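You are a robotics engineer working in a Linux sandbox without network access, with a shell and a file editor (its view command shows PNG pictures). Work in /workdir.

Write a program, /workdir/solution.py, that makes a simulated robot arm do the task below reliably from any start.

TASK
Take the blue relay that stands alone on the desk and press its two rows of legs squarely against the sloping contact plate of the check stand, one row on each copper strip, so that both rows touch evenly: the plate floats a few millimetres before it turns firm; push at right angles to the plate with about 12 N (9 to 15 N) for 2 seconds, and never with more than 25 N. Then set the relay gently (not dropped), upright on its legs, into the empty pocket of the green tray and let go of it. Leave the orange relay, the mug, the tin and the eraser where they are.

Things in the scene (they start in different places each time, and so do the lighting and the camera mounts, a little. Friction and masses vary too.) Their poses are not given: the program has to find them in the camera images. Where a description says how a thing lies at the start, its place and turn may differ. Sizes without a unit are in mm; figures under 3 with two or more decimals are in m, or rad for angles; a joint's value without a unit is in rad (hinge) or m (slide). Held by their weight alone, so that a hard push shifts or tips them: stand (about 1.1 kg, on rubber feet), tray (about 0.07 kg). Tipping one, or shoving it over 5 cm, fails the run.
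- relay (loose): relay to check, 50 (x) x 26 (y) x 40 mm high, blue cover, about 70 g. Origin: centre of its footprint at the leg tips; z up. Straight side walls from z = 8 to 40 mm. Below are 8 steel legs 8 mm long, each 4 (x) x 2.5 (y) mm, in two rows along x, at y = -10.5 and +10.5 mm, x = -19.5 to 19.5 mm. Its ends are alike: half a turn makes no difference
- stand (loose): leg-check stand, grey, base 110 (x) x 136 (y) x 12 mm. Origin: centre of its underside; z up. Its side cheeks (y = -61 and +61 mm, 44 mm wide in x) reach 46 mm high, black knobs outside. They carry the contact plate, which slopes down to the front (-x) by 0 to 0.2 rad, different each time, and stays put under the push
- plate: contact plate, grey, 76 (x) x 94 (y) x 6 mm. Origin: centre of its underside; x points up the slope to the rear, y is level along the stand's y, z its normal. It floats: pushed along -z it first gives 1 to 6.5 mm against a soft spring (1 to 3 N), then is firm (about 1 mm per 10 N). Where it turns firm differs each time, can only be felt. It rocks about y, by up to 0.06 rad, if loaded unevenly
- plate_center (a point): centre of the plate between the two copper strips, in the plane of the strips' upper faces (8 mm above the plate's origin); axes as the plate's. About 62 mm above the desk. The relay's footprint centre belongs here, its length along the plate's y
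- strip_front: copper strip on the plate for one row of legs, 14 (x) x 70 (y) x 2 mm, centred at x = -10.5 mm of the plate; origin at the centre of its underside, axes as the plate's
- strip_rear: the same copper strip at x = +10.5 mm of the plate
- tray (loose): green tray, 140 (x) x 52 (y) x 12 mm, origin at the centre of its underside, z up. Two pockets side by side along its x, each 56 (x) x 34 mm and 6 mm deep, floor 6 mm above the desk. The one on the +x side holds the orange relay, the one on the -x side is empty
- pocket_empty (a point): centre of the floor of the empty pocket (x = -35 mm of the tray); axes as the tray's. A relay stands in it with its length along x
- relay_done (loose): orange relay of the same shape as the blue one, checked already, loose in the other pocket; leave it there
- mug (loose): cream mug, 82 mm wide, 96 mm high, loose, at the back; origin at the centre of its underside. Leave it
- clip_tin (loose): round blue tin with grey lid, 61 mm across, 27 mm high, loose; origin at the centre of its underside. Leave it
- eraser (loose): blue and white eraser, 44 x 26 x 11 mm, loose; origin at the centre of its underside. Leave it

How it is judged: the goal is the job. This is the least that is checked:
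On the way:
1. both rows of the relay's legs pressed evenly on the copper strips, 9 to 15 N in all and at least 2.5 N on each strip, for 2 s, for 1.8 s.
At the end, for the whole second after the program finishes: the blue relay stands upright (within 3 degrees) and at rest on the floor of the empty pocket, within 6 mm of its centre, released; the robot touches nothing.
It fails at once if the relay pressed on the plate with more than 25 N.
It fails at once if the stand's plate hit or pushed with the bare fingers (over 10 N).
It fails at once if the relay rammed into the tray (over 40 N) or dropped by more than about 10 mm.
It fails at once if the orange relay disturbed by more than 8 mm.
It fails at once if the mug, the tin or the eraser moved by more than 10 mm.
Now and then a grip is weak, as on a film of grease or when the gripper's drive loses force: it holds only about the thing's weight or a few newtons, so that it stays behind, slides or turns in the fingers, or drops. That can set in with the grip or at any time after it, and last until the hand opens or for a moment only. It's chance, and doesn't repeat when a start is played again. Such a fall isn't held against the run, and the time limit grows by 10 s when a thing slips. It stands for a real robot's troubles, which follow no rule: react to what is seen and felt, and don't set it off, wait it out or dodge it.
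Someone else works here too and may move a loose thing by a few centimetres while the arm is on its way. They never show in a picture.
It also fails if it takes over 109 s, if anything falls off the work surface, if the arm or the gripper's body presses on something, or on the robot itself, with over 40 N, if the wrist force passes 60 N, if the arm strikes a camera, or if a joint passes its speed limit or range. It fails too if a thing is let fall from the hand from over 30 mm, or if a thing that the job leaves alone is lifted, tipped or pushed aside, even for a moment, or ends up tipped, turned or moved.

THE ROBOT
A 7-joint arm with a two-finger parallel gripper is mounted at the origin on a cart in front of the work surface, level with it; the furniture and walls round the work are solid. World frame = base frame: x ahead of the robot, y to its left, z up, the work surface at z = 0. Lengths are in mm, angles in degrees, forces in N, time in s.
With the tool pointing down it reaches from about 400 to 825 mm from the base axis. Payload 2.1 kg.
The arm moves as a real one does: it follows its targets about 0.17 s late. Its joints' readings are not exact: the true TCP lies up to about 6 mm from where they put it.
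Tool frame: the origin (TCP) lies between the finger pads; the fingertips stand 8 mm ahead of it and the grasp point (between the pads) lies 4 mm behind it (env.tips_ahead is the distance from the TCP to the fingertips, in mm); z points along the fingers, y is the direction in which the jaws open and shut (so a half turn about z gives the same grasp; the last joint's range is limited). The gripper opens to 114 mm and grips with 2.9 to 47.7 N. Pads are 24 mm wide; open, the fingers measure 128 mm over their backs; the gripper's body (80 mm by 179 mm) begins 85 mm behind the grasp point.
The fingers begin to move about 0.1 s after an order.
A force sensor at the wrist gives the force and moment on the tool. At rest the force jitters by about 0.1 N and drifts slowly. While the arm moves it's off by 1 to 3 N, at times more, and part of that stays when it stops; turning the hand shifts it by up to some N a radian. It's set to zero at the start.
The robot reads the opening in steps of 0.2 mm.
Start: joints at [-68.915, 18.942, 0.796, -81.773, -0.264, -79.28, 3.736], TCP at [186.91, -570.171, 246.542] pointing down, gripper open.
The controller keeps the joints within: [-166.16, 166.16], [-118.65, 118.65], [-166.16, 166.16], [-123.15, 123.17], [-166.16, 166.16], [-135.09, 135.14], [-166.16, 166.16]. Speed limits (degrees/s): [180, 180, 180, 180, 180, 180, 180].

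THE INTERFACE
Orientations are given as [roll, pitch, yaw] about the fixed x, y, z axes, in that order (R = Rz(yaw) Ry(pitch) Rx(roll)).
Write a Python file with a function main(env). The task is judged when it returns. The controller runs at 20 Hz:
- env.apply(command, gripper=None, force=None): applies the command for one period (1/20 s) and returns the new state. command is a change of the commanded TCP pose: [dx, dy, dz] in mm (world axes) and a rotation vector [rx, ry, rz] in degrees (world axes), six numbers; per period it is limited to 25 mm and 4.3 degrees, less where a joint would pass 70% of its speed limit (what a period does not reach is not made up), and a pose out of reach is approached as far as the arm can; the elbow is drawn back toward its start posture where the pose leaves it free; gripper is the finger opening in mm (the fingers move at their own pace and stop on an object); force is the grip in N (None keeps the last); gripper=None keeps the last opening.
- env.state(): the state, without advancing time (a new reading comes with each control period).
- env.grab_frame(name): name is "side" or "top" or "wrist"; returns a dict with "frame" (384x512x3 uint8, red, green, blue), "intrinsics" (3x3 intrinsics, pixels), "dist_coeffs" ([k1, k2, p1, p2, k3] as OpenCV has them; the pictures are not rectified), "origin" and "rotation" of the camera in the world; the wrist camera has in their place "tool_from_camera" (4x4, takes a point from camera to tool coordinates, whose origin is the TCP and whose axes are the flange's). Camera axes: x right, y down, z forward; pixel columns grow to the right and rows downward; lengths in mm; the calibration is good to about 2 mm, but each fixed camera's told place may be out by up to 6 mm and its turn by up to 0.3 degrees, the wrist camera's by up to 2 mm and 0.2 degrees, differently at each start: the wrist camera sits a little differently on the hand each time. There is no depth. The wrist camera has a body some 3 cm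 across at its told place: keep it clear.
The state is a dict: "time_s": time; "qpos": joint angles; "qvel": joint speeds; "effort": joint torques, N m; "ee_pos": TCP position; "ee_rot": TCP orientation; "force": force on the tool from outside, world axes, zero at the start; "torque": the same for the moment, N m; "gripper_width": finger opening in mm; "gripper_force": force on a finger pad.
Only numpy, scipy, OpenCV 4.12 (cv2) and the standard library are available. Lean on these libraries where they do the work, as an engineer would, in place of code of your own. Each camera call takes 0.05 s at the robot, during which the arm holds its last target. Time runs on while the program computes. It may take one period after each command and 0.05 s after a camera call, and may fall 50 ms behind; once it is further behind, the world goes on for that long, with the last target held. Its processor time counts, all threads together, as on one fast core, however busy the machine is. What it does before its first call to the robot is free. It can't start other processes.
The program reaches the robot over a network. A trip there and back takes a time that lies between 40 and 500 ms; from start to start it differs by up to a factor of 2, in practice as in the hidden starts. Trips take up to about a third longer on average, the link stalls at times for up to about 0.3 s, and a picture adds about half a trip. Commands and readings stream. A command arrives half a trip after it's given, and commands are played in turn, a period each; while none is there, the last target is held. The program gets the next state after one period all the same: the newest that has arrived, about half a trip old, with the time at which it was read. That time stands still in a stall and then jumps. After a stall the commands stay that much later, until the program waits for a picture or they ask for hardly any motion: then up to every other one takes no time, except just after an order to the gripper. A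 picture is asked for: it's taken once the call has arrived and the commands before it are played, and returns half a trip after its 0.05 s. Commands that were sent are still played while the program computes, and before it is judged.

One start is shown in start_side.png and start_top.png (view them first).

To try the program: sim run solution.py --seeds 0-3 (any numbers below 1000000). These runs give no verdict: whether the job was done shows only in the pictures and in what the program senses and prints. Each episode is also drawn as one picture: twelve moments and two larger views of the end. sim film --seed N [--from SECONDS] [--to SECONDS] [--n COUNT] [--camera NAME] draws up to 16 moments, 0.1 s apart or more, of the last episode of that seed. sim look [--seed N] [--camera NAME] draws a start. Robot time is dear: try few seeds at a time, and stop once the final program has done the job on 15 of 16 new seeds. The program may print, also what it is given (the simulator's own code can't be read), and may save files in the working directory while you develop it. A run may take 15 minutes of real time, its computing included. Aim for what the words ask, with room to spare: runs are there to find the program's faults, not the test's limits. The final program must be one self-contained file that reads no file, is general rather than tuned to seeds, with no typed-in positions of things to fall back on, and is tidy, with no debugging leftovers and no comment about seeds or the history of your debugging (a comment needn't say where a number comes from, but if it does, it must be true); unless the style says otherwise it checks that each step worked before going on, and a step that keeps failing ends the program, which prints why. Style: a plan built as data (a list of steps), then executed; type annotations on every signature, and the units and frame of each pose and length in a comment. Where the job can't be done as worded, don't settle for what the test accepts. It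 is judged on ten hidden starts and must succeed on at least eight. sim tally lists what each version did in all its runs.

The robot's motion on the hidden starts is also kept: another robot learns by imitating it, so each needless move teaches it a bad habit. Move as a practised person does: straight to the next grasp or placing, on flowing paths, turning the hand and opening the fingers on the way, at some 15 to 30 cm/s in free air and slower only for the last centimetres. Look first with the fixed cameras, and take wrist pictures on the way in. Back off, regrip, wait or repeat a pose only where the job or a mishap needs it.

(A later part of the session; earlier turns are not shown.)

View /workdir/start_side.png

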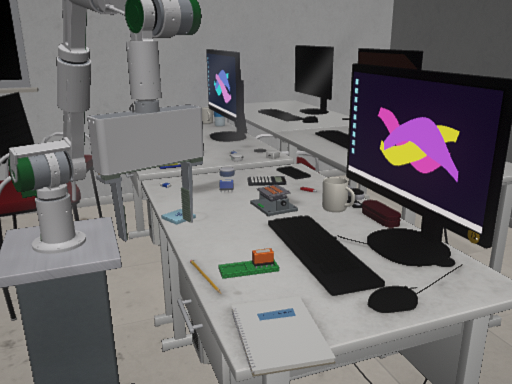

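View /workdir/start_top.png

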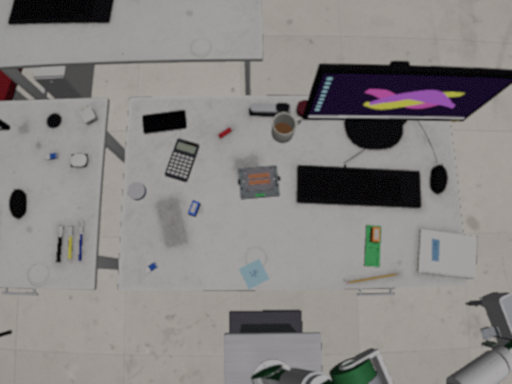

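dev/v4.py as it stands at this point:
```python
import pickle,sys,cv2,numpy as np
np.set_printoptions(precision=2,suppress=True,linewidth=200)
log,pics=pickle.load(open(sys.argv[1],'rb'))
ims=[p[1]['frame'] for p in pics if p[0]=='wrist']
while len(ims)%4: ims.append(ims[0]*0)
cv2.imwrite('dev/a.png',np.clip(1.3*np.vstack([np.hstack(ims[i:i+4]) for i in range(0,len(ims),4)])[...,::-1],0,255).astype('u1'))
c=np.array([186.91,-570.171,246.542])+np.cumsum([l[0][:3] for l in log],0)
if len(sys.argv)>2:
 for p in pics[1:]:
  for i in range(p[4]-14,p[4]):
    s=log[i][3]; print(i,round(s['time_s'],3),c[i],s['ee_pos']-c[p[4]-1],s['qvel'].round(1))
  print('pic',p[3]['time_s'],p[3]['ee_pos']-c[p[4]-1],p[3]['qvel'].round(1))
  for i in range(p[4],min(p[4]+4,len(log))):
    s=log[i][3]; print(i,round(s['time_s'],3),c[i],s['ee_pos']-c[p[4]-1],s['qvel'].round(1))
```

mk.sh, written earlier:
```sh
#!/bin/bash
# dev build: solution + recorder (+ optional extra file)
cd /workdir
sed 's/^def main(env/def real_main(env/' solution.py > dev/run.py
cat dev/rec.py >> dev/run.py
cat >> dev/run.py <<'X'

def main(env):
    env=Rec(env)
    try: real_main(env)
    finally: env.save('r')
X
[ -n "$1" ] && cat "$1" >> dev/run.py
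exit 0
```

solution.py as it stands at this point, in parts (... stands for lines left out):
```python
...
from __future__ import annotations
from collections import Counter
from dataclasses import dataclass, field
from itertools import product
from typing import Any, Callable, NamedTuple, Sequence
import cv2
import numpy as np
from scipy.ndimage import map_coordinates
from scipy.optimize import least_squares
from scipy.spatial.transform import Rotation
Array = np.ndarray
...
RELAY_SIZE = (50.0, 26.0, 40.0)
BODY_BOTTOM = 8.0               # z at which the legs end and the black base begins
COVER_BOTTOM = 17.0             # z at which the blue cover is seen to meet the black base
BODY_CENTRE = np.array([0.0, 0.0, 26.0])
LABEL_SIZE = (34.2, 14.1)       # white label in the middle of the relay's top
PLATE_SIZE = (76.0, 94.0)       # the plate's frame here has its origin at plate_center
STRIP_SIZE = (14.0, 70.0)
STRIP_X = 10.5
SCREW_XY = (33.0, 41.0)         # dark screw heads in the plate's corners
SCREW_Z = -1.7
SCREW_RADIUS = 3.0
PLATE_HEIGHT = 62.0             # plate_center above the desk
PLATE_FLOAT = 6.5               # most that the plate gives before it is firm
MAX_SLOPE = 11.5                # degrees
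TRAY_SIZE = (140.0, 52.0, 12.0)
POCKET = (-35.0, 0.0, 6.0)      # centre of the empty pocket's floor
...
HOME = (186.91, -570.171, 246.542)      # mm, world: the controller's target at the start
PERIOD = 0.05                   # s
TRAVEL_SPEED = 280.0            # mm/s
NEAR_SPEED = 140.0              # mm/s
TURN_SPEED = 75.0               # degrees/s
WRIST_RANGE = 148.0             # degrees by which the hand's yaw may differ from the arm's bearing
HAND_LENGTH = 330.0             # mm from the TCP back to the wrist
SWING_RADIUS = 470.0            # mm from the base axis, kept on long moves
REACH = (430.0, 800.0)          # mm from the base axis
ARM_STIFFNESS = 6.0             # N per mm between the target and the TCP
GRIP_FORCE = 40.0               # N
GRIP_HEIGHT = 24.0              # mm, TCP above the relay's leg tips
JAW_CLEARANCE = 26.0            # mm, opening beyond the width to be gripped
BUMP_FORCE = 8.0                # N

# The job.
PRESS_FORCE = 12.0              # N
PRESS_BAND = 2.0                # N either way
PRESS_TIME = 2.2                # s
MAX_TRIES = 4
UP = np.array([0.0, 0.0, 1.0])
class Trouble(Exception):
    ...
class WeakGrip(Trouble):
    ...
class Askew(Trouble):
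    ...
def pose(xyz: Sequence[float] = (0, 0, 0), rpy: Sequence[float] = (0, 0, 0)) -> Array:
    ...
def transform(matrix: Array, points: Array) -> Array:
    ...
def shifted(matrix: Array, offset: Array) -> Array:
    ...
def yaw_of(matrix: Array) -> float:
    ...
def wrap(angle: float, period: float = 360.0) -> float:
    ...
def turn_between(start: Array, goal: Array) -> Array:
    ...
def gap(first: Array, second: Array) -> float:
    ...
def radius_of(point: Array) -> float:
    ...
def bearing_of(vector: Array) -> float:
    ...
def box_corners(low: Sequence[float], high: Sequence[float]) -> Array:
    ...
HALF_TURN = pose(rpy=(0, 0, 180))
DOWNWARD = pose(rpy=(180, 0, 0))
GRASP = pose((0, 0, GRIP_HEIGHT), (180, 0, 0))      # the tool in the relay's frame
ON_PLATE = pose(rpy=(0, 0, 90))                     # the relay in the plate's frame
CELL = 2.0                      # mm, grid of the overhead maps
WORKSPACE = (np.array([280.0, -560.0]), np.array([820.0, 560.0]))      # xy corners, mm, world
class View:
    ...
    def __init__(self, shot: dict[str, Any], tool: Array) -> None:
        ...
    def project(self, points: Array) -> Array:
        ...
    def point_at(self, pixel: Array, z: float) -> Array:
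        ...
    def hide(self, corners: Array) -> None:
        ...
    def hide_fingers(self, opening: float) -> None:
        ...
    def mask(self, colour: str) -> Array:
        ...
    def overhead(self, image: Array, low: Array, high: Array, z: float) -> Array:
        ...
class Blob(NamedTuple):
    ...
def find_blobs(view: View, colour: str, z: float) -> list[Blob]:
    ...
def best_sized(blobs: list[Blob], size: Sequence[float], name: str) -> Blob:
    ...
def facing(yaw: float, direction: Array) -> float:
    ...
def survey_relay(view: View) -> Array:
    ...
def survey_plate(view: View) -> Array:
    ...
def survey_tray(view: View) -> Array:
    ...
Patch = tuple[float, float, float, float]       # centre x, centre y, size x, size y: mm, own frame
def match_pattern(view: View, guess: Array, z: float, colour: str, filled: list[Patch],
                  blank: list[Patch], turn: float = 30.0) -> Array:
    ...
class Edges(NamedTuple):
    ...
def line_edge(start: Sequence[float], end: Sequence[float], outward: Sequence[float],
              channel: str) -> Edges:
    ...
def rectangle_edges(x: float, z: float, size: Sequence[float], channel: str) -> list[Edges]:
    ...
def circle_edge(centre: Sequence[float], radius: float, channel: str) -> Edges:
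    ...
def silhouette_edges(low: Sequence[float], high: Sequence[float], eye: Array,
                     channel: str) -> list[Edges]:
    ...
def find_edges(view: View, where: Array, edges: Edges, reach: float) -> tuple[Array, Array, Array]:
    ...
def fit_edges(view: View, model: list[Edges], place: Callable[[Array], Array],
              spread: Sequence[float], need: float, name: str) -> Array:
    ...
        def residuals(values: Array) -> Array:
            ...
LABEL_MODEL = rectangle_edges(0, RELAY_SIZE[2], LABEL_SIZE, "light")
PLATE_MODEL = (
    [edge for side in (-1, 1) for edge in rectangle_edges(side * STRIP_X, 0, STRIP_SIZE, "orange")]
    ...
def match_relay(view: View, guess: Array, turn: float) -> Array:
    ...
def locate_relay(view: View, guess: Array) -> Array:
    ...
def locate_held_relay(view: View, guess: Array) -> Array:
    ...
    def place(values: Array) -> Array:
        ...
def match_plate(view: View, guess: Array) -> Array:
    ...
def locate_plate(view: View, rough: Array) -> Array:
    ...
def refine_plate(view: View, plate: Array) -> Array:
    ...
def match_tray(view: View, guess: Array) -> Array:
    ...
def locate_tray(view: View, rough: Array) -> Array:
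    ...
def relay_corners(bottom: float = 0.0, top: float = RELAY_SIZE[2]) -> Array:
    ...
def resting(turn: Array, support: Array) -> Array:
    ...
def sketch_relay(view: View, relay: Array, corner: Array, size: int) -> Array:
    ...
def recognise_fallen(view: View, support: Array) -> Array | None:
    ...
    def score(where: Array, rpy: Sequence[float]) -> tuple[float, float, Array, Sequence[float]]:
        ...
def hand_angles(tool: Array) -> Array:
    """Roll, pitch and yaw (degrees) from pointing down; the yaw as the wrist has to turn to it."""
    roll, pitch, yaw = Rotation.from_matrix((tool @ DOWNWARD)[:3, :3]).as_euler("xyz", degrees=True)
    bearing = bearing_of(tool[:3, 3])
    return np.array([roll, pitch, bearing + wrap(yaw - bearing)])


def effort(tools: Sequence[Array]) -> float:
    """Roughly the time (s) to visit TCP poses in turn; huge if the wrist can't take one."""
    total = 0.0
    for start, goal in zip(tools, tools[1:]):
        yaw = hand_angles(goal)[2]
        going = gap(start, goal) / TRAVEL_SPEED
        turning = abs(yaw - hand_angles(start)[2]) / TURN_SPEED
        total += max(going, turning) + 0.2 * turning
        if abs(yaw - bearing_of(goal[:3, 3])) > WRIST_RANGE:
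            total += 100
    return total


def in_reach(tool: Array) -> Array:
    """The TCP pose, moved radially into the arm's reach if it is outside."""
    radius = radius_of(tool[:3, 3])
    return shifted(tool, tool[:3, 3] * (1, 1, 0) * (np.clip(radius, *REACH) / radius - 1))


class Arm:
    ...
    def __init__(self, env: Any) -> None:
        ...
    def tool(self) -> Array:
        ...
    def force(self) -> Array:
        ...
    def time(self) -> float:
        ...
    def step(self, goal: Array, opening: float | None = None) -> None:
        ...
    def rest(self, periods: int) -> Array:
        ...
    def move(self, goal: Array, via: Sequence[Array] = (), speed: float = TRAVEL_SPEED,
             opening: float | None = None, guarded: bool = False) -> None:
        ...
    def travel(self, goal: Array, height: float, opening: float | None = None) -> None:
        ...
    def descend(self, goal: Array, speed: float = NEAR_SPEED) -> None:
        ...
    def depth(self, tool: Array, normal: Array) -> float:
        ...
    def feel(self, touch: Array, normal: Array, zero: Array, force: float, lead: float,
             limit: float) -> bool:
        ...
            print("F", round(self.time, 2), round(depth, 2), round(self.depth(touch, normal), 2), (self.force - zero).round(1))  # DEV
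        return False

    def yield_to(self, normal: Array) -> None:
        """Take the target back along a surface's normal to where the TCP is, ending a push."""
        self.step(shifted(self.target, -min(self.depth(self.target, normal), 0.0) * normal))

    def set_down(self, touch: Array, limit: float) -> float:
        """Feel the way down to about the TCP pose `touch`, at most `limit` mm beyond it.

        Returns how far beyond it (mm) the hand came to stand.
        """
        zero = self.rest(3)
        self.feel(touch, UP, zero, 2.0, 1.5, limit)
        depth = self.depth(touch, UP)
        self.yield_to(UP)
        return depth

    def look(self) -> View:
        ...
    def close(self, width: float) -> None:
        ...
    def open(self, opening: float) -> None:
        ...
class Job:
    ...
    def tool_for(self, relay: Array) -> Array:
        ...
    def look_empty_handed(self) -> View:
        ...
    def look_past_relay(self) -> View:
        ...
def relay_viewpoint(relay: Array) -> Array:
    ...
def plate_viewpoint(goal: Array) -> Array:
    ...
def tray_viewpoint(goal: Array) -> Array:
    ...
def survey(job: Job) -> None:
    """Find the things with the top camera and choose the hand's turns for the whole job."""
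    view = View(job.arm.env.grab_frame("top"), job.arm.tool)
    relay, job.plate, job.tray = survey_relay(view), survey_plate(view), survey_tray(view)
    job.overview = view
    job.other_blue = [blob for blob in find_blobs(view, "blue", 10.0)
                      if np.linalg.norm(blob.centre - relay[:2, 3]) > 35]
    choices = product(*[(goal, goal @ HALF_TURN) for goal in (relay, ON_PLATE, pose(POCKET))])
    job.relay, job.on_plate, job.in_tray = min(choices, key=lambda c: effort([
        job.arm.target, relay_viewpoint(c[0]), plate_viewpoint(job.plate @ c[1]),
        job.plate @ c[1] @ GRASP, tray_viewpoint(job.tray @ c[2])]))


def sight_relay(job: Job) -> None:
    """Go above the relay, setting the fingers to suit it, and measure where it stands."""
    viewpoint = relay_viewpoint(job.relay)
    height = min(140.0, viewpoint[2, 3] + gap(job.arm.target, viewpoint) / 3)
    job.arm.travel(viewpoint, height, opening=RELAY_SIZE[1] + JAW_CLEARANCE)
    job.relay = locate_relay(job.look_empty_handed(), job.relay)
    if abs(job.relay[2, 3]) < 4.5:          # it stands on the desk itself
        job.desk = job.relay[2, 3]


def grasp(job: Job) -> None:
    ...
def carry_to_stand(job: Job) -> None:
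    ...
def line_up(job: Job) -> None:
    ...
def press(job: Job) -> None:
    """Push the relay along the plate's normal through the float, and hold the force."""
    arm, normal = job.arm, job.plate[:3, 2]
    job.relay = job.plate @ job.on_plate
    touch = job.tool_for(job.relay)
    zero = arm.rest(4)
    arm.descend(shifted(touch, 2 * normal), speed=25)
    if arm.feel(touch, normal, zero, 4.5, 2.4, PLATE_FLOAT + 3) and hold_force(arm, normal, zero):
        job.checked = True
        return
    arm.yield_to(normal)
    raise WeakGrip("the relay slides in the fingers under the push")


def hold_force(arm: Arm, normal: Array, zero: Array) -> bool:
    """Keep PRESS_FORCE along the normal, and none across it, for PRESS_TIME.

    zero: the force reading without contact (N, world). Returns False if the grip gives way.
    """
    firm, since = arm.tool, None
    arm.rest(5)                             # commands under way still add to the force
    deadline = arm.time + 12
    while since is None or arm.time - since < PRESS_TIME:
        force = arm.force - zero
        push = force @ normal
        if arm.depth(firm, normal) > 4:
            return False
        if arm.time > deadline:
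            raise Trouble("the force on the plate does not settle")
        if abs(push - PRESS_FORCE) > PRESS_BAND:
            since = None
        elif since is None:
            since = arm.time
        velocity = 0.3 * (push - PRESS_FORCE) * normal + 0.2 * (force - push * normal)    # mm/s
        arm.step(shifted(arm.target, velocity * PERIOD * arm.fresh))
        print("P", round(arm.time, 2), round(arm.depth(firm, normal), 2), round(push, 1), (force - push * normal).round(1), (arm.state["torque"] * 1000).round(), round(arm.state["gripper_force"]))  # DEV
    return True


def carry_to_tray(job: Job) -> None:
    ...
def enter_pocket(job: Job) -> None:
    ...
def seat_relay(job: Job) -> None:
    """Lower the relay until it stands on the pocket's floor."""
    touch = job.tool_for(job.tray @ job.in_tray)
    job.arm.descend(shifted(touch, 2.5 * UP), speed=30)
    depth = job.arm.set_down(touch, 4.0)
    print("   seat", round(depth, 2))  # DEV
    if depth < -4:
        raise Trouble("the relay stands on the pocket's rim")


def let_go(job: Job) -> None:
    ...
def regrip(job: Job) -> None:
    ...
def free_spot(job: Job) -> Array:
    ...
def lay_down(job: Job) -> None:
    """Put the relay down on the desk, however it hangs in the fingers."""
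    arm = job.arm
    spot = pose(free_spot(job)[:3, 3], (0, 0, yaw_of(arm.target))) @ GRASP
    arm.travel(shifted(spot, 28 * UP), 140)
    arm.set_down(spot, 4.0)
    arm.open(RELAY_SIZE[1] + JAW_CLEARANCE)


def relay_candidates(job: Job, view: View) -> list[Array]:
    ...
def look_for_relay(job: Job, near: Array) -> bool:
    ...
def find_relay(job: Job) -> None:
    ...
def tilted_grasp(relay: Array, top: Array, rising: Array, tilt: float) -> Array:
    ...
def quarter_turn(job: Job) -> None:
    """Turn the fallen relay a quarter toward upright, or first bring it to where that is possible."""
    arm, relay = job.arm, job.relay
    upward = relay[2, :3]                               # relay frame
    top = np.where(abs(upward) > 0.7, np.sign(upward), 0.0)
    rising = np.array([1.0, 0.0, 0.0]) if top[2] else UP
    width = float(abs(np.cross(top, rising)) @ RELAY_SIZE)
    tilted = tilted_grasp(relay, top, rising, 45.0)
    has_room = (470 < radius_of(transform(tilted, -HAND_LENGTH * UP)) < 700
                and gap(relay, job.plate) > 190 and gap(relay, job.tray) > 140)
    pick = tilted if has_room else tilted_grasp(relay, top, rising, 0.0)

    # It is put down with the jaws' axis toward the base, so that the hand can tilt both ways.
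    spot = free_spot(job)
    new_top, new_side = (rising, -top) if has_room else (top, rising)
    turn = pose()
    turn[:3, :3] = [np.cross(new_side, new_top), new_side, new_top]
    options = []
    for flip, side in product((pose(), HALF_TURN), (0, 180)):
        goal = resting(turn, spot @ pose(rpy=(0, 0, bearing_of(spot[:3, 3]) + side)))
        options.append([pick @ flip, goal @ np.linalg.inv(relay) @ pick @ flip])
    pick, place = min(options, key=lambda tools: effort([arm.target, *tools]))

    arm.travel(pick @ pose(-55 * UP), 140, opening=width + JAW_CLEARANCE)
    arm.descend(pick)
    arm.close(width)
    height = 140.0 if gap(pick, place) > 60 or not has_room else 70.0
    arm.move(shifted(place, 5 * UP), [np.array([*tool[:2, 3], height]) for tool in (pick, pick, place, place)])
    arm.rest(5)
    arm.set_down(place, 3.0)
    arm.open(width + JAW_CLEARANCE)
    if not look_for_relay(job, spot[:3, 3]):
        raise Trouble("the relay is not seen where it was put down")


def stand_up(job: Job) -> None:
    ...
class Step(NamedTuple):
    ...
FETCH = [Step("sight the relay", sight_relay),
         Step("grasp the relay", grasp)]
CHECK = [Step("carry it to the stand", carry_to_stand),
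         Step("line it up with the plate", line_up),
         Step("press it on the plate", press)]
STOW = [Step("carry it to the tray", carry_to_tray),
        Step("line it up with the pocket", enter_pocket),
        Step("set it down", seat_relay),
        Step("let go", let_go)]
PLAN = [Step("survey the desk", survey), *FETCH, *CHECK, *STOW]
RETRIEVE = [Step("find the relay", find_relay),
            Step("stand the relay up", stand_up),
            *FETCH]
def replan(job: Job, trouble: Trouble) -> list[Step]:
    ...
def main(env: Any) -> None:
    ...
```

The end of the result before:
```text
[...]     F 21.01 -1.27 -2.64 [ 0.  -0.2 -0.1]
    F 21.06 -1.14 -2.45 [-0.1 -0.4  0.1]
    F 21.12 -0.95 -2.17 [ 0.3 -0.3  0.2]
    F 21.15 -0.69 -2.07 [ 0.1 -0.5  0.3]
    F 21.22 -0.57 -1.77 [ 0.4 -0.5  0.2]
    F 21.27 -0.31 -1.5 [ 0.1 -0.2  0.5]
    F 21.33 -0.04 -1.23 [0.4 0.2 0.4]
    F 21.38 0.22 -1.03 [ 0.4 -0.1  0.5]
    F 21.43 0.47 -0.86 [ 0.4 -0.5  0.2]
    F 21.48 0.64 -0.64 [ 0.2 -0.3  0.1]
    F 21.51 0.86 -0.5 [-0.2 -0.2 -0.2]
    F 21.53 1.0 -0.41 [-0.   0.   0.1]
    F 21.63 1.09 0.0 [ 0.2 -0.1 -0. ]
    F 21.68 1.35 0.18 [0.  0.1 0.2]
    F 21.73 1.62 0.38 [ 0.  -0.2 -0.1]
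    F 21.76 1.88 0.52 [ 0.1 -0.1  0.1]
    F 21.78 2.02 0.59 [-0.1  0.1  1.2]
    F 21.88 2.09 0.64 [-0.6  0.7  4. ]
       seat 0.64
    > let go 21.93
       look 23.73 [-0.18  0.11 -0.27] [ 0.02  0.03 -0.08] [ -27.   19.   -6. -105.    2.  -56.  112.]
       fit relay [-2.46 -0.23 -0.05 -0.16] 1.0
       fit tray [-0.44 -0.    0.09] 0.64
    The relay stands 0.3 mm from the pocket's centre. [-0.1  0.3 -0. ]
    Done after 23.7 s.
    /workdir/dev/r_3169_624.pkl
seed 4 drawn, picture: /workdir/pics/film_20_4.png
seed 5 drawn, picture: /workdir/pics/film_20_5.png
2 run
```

```bash
cd /workdir; python dev/v4.py dev/r_3169_624.pkl
```

View /workdir/dev/a.png

View /workdir/pics/film_20_4.png

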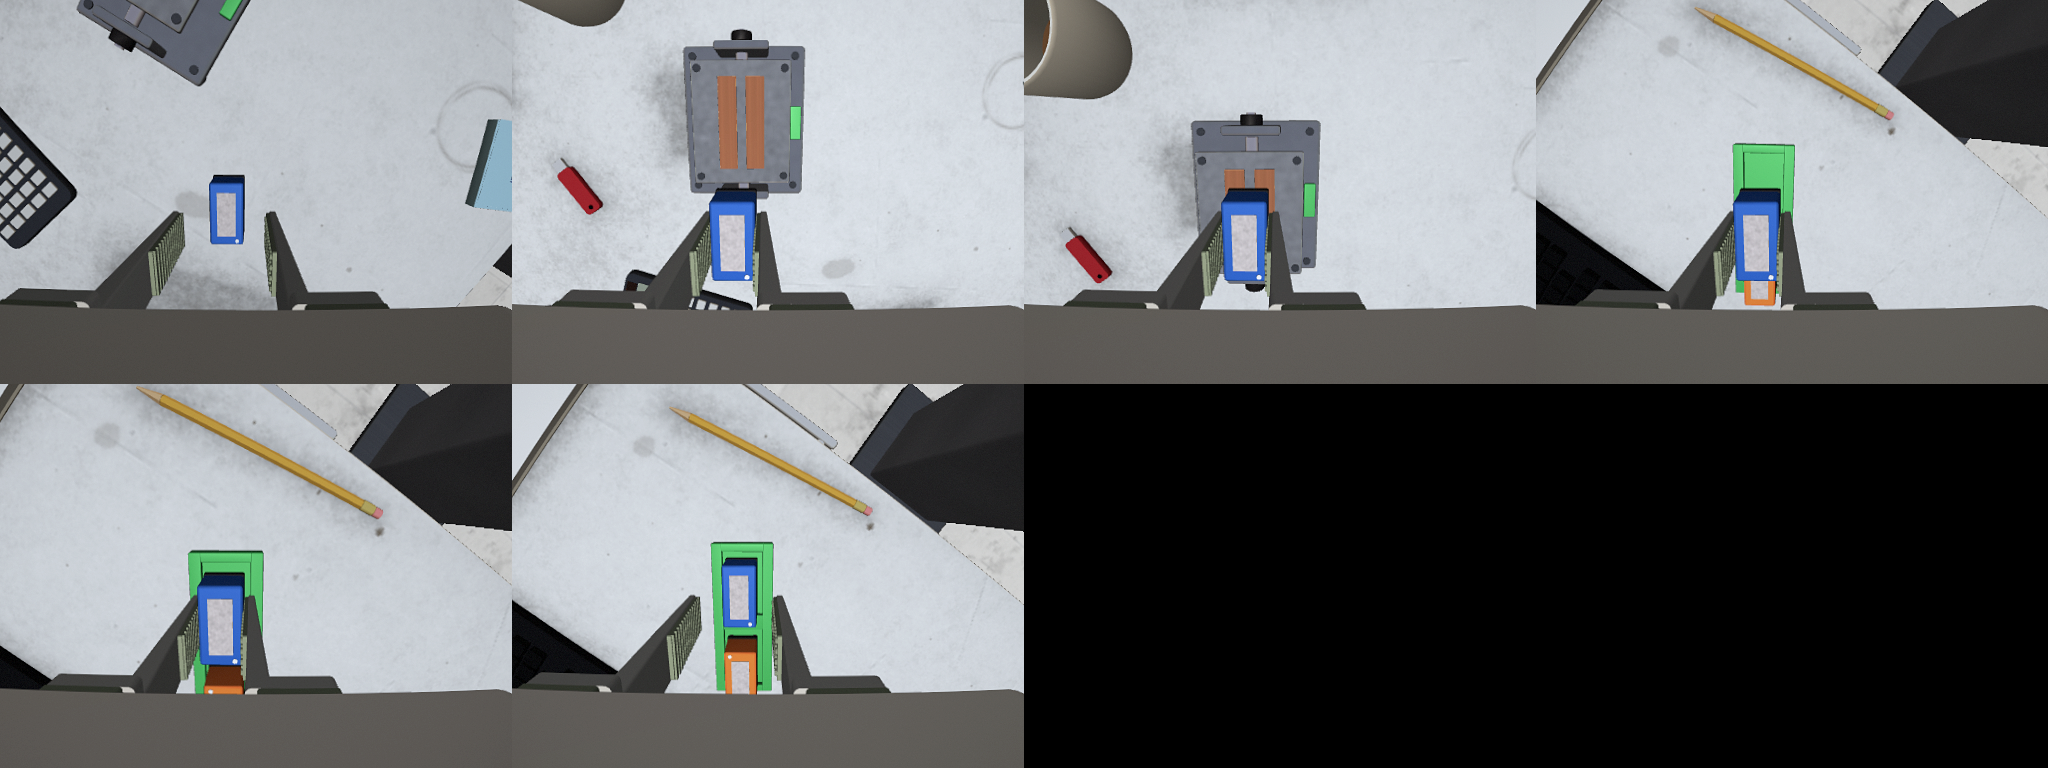

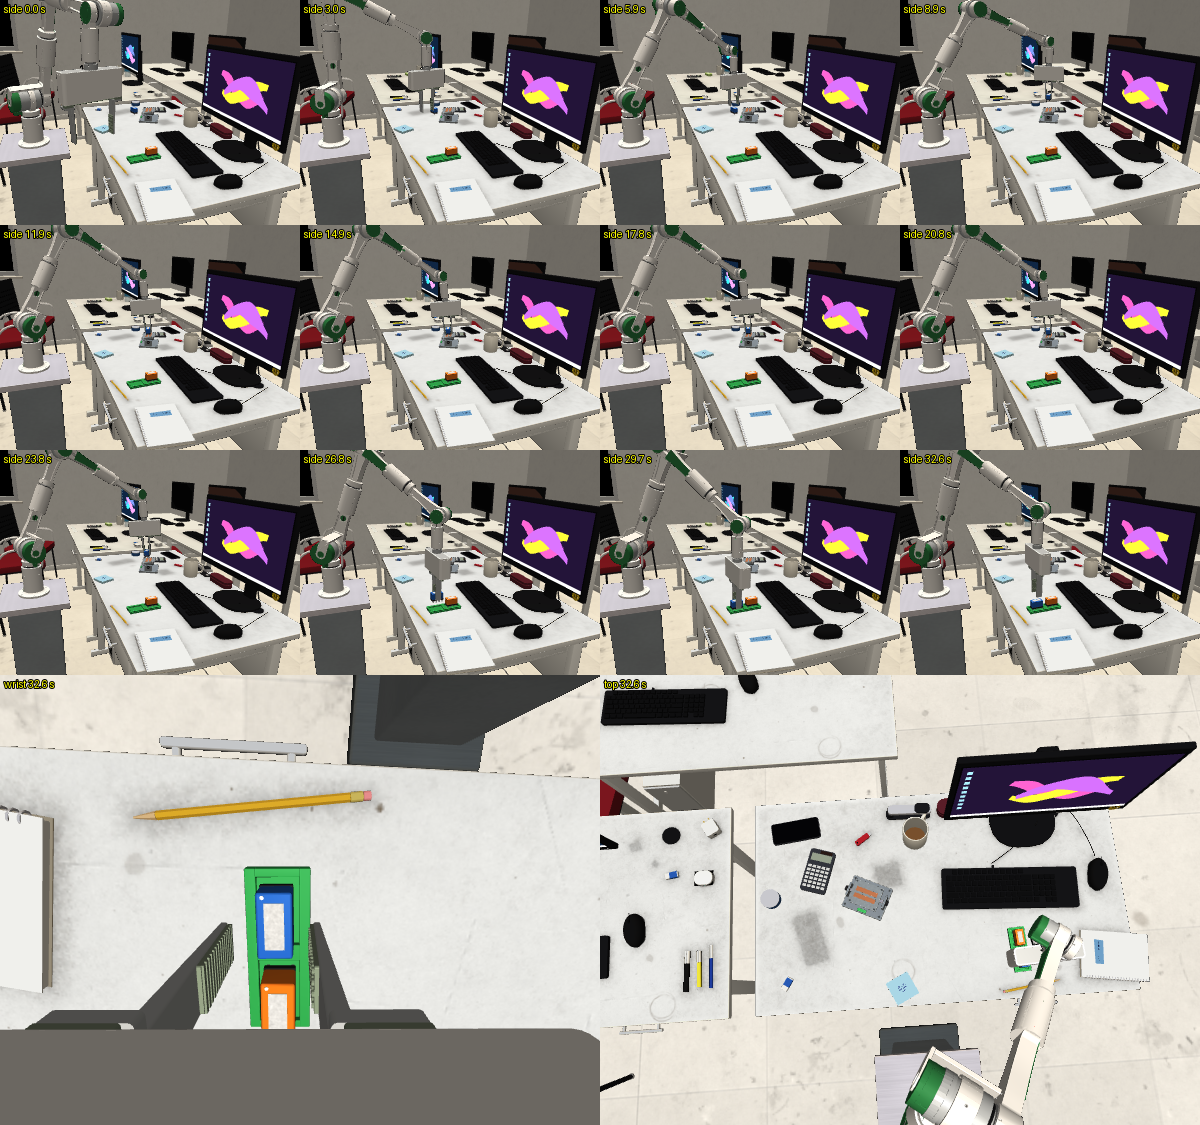

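```bash
cd /workdir; python - <<'E'
s=open('solution.py').read()
def rep(a,b):
    global s
    assert s.count(a)==1,a
    s=s.replace(a,b)
def between(a,b,new):
    global s
    i=s.index(a);j=s.index(b,i) if b else len(s);s=s[:i]+new+s[j:]
between("    choices = product(","\n\ndef sight_relay",'''    # The camera sees most of the tray from the orange relay's side.
    job.in_tray = pose(POCKET)
    if not wrist_allows(job.tray @ job.in_tray @ GRASP):
        job.in_tray = job.in_tray @ HALF_TURN
    choices = product((relay, relay @ HALF_TURN), (ON_PLATE, ON_PLATE @ HALF_TURN))
    job.relay, job.on_plate = min(choices, key=lambda choice: effort([
        job.arm.target, relay_viewpoint(choice[0]), plate_viewpoint(job.plate @ choice[1]),
        job.plate @ choice[1] @ GRASP, tray_viewpoint(job.tray @ job.in_tray)]))
''')
between("def effort(","def in_reach",'''def wrist_allows(tool: Array) -> bool:
    """Whether the last joint's range allows a TCP pose."""
    return abs(wrap(yaw_of(tool) - bearing_of(tool[:3, 3]))) < WRIST_RANGE


def effort(tools: Sequence[Array]) -> float:
    """Roughly the time (s) to visit TCP poses in turn; huge if the wrist can't take one."""
    total = 0.0
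    for start, goal in zip(tools, tools[1:]):
        going = gap(start, goal) / TRAVEL_SPEED
        turning = abs(hand_angles(goal)[2] - hand_angles(start)[2]) / TURN_SPEED
        total += max(going, turning) + 0.2 * turning + (0 if wrist_allows(goal) else 100)
    return total


''')
between("    def set_down(","    def look(",'''    def set_down(self, touch: Array, early: float, late: float) -> float:
        """From rest, lower what is held until it stands, about at the TCP pose `touch`.

        The hand feels its way from `early` mm above that pose to at most `late` mm below it.
        Returns how far below it (mm) the hand ended.
        """
        zero = self.rest(2)
        self.descend(shifted(touch, early * UP), speed=30)
        self.feel(touch, UP, zero, 2.0, 1.5, late)
        depth = self.depth(touch, UP)
        self.yield_to(UP)
        return depth

''')
rep('''    touch = job.tool_for(job.tray @ job.in_tray)
    job.arm.descend(shifted(touch, 2.5 * UP), speed=30)
    depth = job.arm.set_down(touch, 4.0)
''','''    depth = job.arm.set_down(job.tool_for(job.tray @ job.in_tray), 2.0, 4.0)
''')
rep('''    arm.travel(shifted(spot, 28 * UP), 140)
    arm.set_down(spot, 4.0)''','''    arm.travel(shifted(spot, 32 * UP), 140)
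    arm.rest(8)
    arm.set_down(spot, 25.0, 4.0)''')
rep('''    arm.rest(5)
    arm.set_down(place, 3.0)''','''    arm.rest(8)
    arm.set_down(place, 3.0, 4.0)''')
rep("shifted(place, 5 * UP)","shifted(place, 8 * UP)")
rep("zero = arm.rest(4)","zero = arm.rest(3)")
rep("0.3 * (push - PRESS_FORCE) * normal + 0.2 * (force","0.45 * (push - PRESS_FORCE) * normal + 0.7 * (force")
rep("    arm.rest(5)                             # commands","    arm.rest(3)                             # commands")
rep("ARM_STIFFNESS = 6.0             # N per mm between the target and the TCP\n","")
rep('''print("P", round(arm.time, 2), round(arm.depth(firm, normal), 2), round(push, 1), (force - push * normal).round(1), (arm.state["torque"] * 1000).round(), round(arm.state["gripper_force"]))  # DEV''','''print("P", round(arm.time, 2), round(arm.depth(firm, normal), 2), round(push, 1), (force @ arm.tool[:3, :3]).round(1), ((arm.state["torque"] - arm.t0) @ arm.tool[:3, :3] * 1000).round(), ((arm.tool[:3, 3] - firm[:3, 3]) @ firm[:3, :3]).round(2), round(arm.state["gripper_force"]))  # DEV''')
rep("    zero = arm.rest(3)\n","    zero = arm.rest(3)\n    arm.t0 = arm.state['torque']  # DEV\n")
open('solution.py','w').write(s)
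E
cat > dev/f.sh <<'E'
awk '/^    F /{next} /^    P /{if(n++%8==0)print; next} {print}' dev/o.txt
E
dev/mk.sh; sim run dev/run.py --seeds 6-9 > dev/o.txt; sh dev/f.sh
```

```text
seed 6: ran (24.57 s, 0.09 s of it while the program computed)
  peaks (forces smoothed over 0.04 s; joint_speed as a share of its limit): {'wrist_N': 10.71, 'joint_speed': 0.43}
  printed:
    > survey the desk 0.0
    > sight the relay 0.0
       look 3.39 [-2.01  0.85 -1.05] [ 0.1   0.21 -0.07] [ -43.   18.   13. -107.   -5.  -56.  -56.]
       fit relay [ 1.03 -0.29  1.57 -0.92] 1.0
    > grasp the relay 3.39
    > carry it to the stand 4.83
       look 7.52 [-0.16 -1.15  0.1 ] [-0.04 -0.   -0.17] [ -7.  26.  13. -89.  -6. -66. -51.]
       fit held relay [-0.36  0.71 -0.05 -0.02] 1.0
       held [ 0.69  1.01 24.05] [-0.    0.02 -0.  ]
       fit plate [-0.88 -1.3   0.22 -0.85  4.86] 1.0
    > line it up with the plate 7.52
       look 9.14 [-0.18 -0.43  0.1 ] [ 0.    0.01 -0.16] [  6.  26.   6. -94. -12. -53. -40.]
       fit held relay [0.01 0.06 0.02 0.03] 1.0
       held [ 0.68  0.95 24.03] [-0.   -0.01 -0.  ]
       fit plate [-0.62 -0.44] 0.43
    > press it on the plate 9.14
    P 11.46 0.33 7.7 [-0.9 -1.4 -7.8] [ 318. -236.   -1.] [0.05 0.06 0.33] 40
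    P 11.85 0.43 8.8 [-0.9 -1.1 -8.8] [ 321. -246.    6.] [0.23 0.39 0.43] 40
    P 12.22 0.57 9.6 [-1.  -1.4 -9.7] [ 335. -253.   12.] [0.22 0.35 0.57] 40
    P 12.64 0.7 10.7 [ -1.1  -1.2 -10.7] [ 321. -252.    3.] [0.2  0.32 0.7 ] 40
    P 13.04 0.72 10.8 [ -0.9  -1.  -10.8] [ 291. -236.   13.] [0.19 0.3  0.72] 40
    P 13.41 0.73 11.1 [ -0.9  -0.9 -11.1] [ 254. -198.    3.] [0.18 0.27 0.73] 40
    P 13.86 0.75 10.9 [ -0.7  -0.8 -10.9] [ 206. -171.    9.] [0.16 0.22 0.75] 40
    P 14.24 0.79 11.1 [ -0.4  -0.7 -11.1] [ 188. -145.    7.] [0.11 0.21 0.79] 40
    > carry it to the tray 14.58
       look 17.42 [-0.05  0.58 -0.06] [-0.02  0.01 -0.03] [  37.   21.   -9. -102.    4.  -58.   52.]
       fit held relay [-0.02 -0.17 -0.02 -0.08] 0.99
       held [ 0.72  1.12 24.04] [-0.    0.07 -0.  ]
       fit tray [-0.94 -0.26 -0.73] 0.65
    > line it up with the pocket 17.42
       look 18.81 [ 0.02  0.16 -0.1 ] [ 0.   -0.   -0.07] [  34.   24.   -7. -103.    4.  -52.   52.]
       fit held relay [ 0.   -0.02  0.01 -0.  ] 0.99
       held [ 0.73  1.14 24.04] [-0.    0.07 -0.  ]
       fit tray [ 0.26 -0.05  0.08] 0.44
    > set it down 18.81
       seat 0.34
    > let go 21.1
       look 23.17 [-0.07  0.02 -0.23] [-0.01  0.   -0.07] [  31.   21.   -4. -102.    2.  -58.   54.]
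       fit relay [-0.02 -0.06  0.11  0.11] 1.0
       fit tray [ 0.28 -0.56 -0.11] 0.66
    The relay stands 0.5 mm from the pocket's centre. [-0.3  0.4  0.1]
    Done after 23.2 s.
    /workdir/dev/r_3248_445.pkl
seed 7: ran (22.74 s, 0.2 s of it while the program computed)
  peaks (forces smoothed over 0.04 s; joint_speed as a share of its limit): {'wrist_N': 10.96, 'joint_speed': 0.51}
  printed:
    > survey the desk 0.0
    > sight the relay 0.0
       look 4.25 [-3.05 -2.53  0.  ] [ 0.01  0.3  -0.4 ] [ -32.   19.   17. -105.   -7.  -57. -102.]
       fit relay [-1.04 -0.19  0.98 -0.24] 1.0
    > grasp the relay 4.25
    > carry it to the stand 5.6
       look 7.65 [ 0.19 -0.58  0.23] [-0.01 -0.06 -0.19] [ -2.  19.   6. -98.  -2. -63. -61.]
       fit held relay [-1.34  0.93 -0.23  0.1 ] 1.0
       held [-3.24 -0.13 24.23] [-0.  -0.1  0. ]
       fit plate [ 0.24  0.07 -0.17 -1.52 -1.88] 1.0
    > line it up with the plate 7.65
       look 9.24 [-0.15 -0.44  0.01] [-0.01  0.01 -0.12] [  7.  22.   4. -99.  -4. -56. -53.]
       fit held relay [-0.03  0.02 -0.03 -0.01] 1.0
       held [-3.26 -0.15 24.25] [-0.  -0.1  0. ]
       fit plate [-0.31 -0.05] 0.43
    > press it on the plate 9.24
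    P 11.09 0.49 8.1 [-0.1 -1.3 -8.1] [ 320. -123.    4.] [0.01 0.02 0.49] 40
    P 11.37 0.69 9.9 [-0.3 -1.3 -9.9] [ 295. -108.    9.] [-0.   -0.02  0.69] 40
    P 11.89 0.83 10.6 [ -0.2  -0.9 -10.6] [245. -97.   8.] [-0.03 -0.05  0.83] 40
    P 12.26 0.87 11.1 [ -0.1  -0.8 -11.1] [191. -58.  16.] [-0.02 -0.07  0.87] 40
    P 12.69 0.9 11.5 [  0.   -0.7 -11.5] [169. -58.  13.] [-0.01 -0.1   0.9 ] 40
    P 13.08 0.93 11.6 [  0.2  -0.6 -11.6] [149. -61.  18.] [-0.02 -0.12  0.93] 40
    P 13.49 0.95 11.7 [ -0.   -0.4 -11.7] [123. -58.   4.] [-0.04 -0.13  0.95] 40
    > carry it to the tray 13.85
       look 16.23 [ 0.5   0.29 -0.17] [ 0.04 -0.08 -0.07] [  35.   21.   -6. -101.    3.  -58.   30.]
       fit held relay [-0.03 -0.13  0.06 -0.14] 1.0
       held [-3.190e+00 -2.000e-02  2.419e+01] [-0.    0.04  0.  ]
       fit tray [-0.29  1.03 -1.02] 0.49
    > line it up with the pocket 16.23
       look 17.64 [0.16 0.3  0.19] [ 0.03 -0.03 -0.07] [  32.   25.   -5. -102.    2.  -53.   30.]
       fit held relay [-0.04 -0.01 -0.06  0.02] 1.0
       held [-3.250e+00 -1.000e-02  2.425e+01] [-0.    0.02  0.  ]
       fit tray [ 0.78 -0.68 -0.04] 0.43
    > set it down 17.64
       seat 0.8
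    > let go 19.63
       look 21.33 [-0.16  0.02 -0.29] [-0.01  0.01 -0.07] [  31.   22.   -3. -100.    1.  -58.   31.]
       fit relay [-1.98 -0.29 -0.18  0.52] 1.0
       fit tray [ 0.06 -0.52  0.14] 0.66
    The relay stands 0.4 mm from the pocket's centre. [-0.   0.4 -0.2]
    Done after 21.3 s.
    /workdir/dev/r_3424_739.pkl
seed 8: ran (22.69 s, 0.25 s of it while the program computed)
  peaks (forces smoothed over 0.04 s; joint_speed as a share of its limit): {'wrist_N': 11.16, 'joint_speed': 0.26}; upsets: ['relay was moved 16 mm at 2.0 s']
  printed:
    > survey the desk 0.0
    > sight the relay 0.0
       look 3.22 [-0.84  1.06 -1.13] [0.02 0.07 0.1 ] [ -27.   14.    6. -112.   -2.  -54.   70.]
       fit relay [-1.98  0.65 -0.25 -3.43] 1.0
    > grasp the relay 3.22
    > carry it to the stand 4.66
       look 7.62 [ 0.3  -0.82  0.05] [-0.04 -0.02 -0.18] [  23.   12.   14. -107.   -4.  -61.   89.]
       fit held relay [-0.82  0.16  0.42  0.21] 0.99
       held [-0.97 -0.16 23.58] [ 0.   -0.21  0.  ]
       fit plate [ 0.35  0.43 -0.77 -1.97  3.97] 1.0
    > line it up with the plate 7.62
       look 9.32 [-0.73  0.67 -0.04] [-0.02  0.04  0.08] [  24.   11.    4. -114.    1.  -45.   80.]
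       fit held relay [ 0.01 -0.04  0.03 -0.04] 0.99
       held [-0.93 -0.12 23.55] [-0.   -0.18 -0.  ]
       fit plate [-0.4 -1.2] 0.45
    > press it on the plate 9.32
    P 11.52 0.36 6.4 [-0.6  0.9 -6.4] [-233. -195.   -0.] [ 0.01 -0.03  0.36] 40
    P 11.92 0.6 8.4 [-0.5  1.5 -8.4] [-298. -236.  -11.] [ 0.14 -0.34  0.6 ] 40
    P 12.32 0.86 10.5 [ -0.4   1.8 -10.5] [-381. -273.   -1.] [ 0.15 -0.36  0.86] 40
    P 12.72 1.02 12.0 [ -0.6   1.9 -12. ] [-386. -285.  -18.] [ 0.13 -0.34  1.02] 40
    P 13.12 1.02 11.8 [ -0.3   1.3 -11.8] [-309. -250.   -6.] [ 0.11 -0.27  1.02] 40
    P 13.52 0.96 11.4 [ -0.4   1.1 -11.4] [-215. -217.   -5.] [ 0.09 -0.26  0.96] 40
    P 13.92 0.95 11.3 [ -0.2   0.7 -11.3] [-157. -190.    0.] [ 0.09 -0.23  0.95] 40
    P 14.32 0.97 11.1 [ -0.3   0.3 -11.1] [-127. -192.   -0.] [ 0.07 -0.19  0.97] 40
    > carry it to the tray 14.43
       look 16.57 [0.57 0.24 0.19] [ 0.07 -0.09 -0.07] [  42.   19.    7. -103.   -3.  -58.   52.]
       fit held relay [ 0.    0.04  0.01 -0.02] 0.99
       held [-0.92 -0.16 23.54] [-0.   -0.16 -0.  ]
       fit tray [-0.03  0.29 -0.26] 0.65
    > line it up with the pocket 16.57
       look 17.99 [-0.1   0.02  0.18] [-0.01 -0.01 -0.06] [  44.   24.    4. -104.   -2.  -52.   51.]
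       fit held relay [ 0.01 -0.01  0.01 -0.  ] 0.99
       held [-0.91 -0.15 23.53] [-0.   -0.16 -0.  ]
       fit tray [-0.03  0.18  0.13] 0.55
    > set it down 17.99
       seat -0.5
    > let go 19.49
       look 21.28 [-0.05 -0.04 -0.07] [-0.01 -0.   -0.08] [  47.   21.    0. -101.   -0.  -58.   49.]
       fit relay [-2.01 -0.45  1.15 -0.31] 1.0
       fit tray [ 0.09  0.07 -0.03] 0.74
    The relay stands 0.5 mm from the pocket's centre. [-0.1 -0.5  1.1]
    Done after 21.3 s.
    /workdir/dev/r_3172_691.pkl
seed 9: ran (21.16 s, 0.14 s of it while the program computed)
  peaks (forces smoothed over 0.04 s; joint_speed as a share of its limit): {'wrist_N': 10.35, 'joint_speed': 0.45}; upsets: ['relay was moved 22 mm at 1.7 s']
  printed:
    > survey the desk 0.0
    > sight the relay 0.0
       look 2.7 [-1.37  0.47 -0.72] [ 0.05  0.11 -0.06] [ -42.   13.   11. -113.   -3.  -55.  -30.]
       fit relay [-1.76  0.7  -0.32  1.17] 0.75
    > grasp the relay 2.7
    > carry it to the stand 4.31
       look 7.23 [-0.09 -0.58  0.22] [-0.03 -0.02 -0.2 ] [  11.   17.    8. -101.   -3.  -62.   89.]
       fit held relay [-1.09 -0.64  0.79 -0.17] 0.99
       held [ 0.89  1.37 23.22] [-0.    0.17  0.  ]
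       fit plate [-0.32  0.28  0.06 -0.81  2.9 ] 1.0
    > line it up with the plate 7.23
       look 8.87 [ 0.06 -0.77  0.42] [ 0.   0.  -0.1] [   9.   15.    2. -109.    2.  -48.   79.]
       fit held relay [-0.01 -0.03 -0.03  0.09] 0.99
       held [ 0.82  1.4  23.25] [-0.    0.08  0.  ]
       fit plate [-0.18 -1.37] 0.44
    > press it on the plate 8.87
    P 10.86 0.85 10.8 [ -1.2   2.3 -10.8] [-455. -216.   -3.] [ 0.01 -0.02  0.85] 40
    P 11.26 0.86 10.8 [ -0.9   2.2 -10.8] [-424. -190.    2.] [-0.    0.02  0.86] 40
    P 11.66 0.79 10.5 [ -0.9   2.3 -10.5] [-388. -152.   -6.] [-0.03  0.05  0.79] 40
    P 12.06 0.77 10.4 [ -0.4   2.  -10.4] [-380. -151.   -5.] [-0.02  0.08  0.77] 40
    P 12.47 0.77 10.5 [ -0.6   2.1 -10.5] [-387. -158.   -8.] [-0.06  0.08  0.77] 40
    P 12.86 0.76 10.4 [ -0.5   2.1 -10.4] [-406. -164.  -13.] [-0.05  0.09  0.76] 40
    > carry it to the tray 12.91
       look 15.15 [ 0.52 -0.18  0.2 ] [ 0.03 -0.08 -0.08] [  31.   20.   10. -102.   -4.  -58.   48.]
       fit held relay [-0.25  0.12 -0.55  0.46] 1.0
       held [ 0.24  1.29 23.8 ] [-0.   -0.38  0.  ]
       fit tray [-0.08  0.06 -0.38] 0.69
    > line it up with the pocket 15.15
       look 16.42 [-0.51 -0.32 -0.09] [-0.05  0.04 -0.07] [  34.   23.    6. -104.   -3.  -52.   47.]
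       fit held relay [-0.05  0.01 -0.11  0.11] 1.0
       held [ 0.12  1.28 23.9 ] [-0.  -0.5  0. ]
       fit tray [-0.42  0.05  0.13] 0.58
    > set it down 16.42
       seat -0.08
    > let go 18.05
       look 19.74 [-0.13 -0.06 -0.22] [-0.01  0.01 -0.08] [  39.   21.    1. -101.   -1.  -58.   45.]
       fit relay [ 0.16 -0.33  0.47 -0.18] 1.0
       fit tray [ 0.4   0.09 -0.02] 0.78
    The relay stands 0.5 mm from the pocket's centre. [-0.2 -0.4  0.5]
    Done after 19.7 s.
    /workdir/dev/r_3137_575.pkl
seed 6 drawn, picture: /workdir/pics/film_24_6.png
seed 7 drawn, picture: /workdir/pics/film_24_7.png
seed 8 drawn, picture: /workdir/pics/film_24_8.png
seed 9 drawn, picture: /workdir/pics/film_24_9.png
4 run
```

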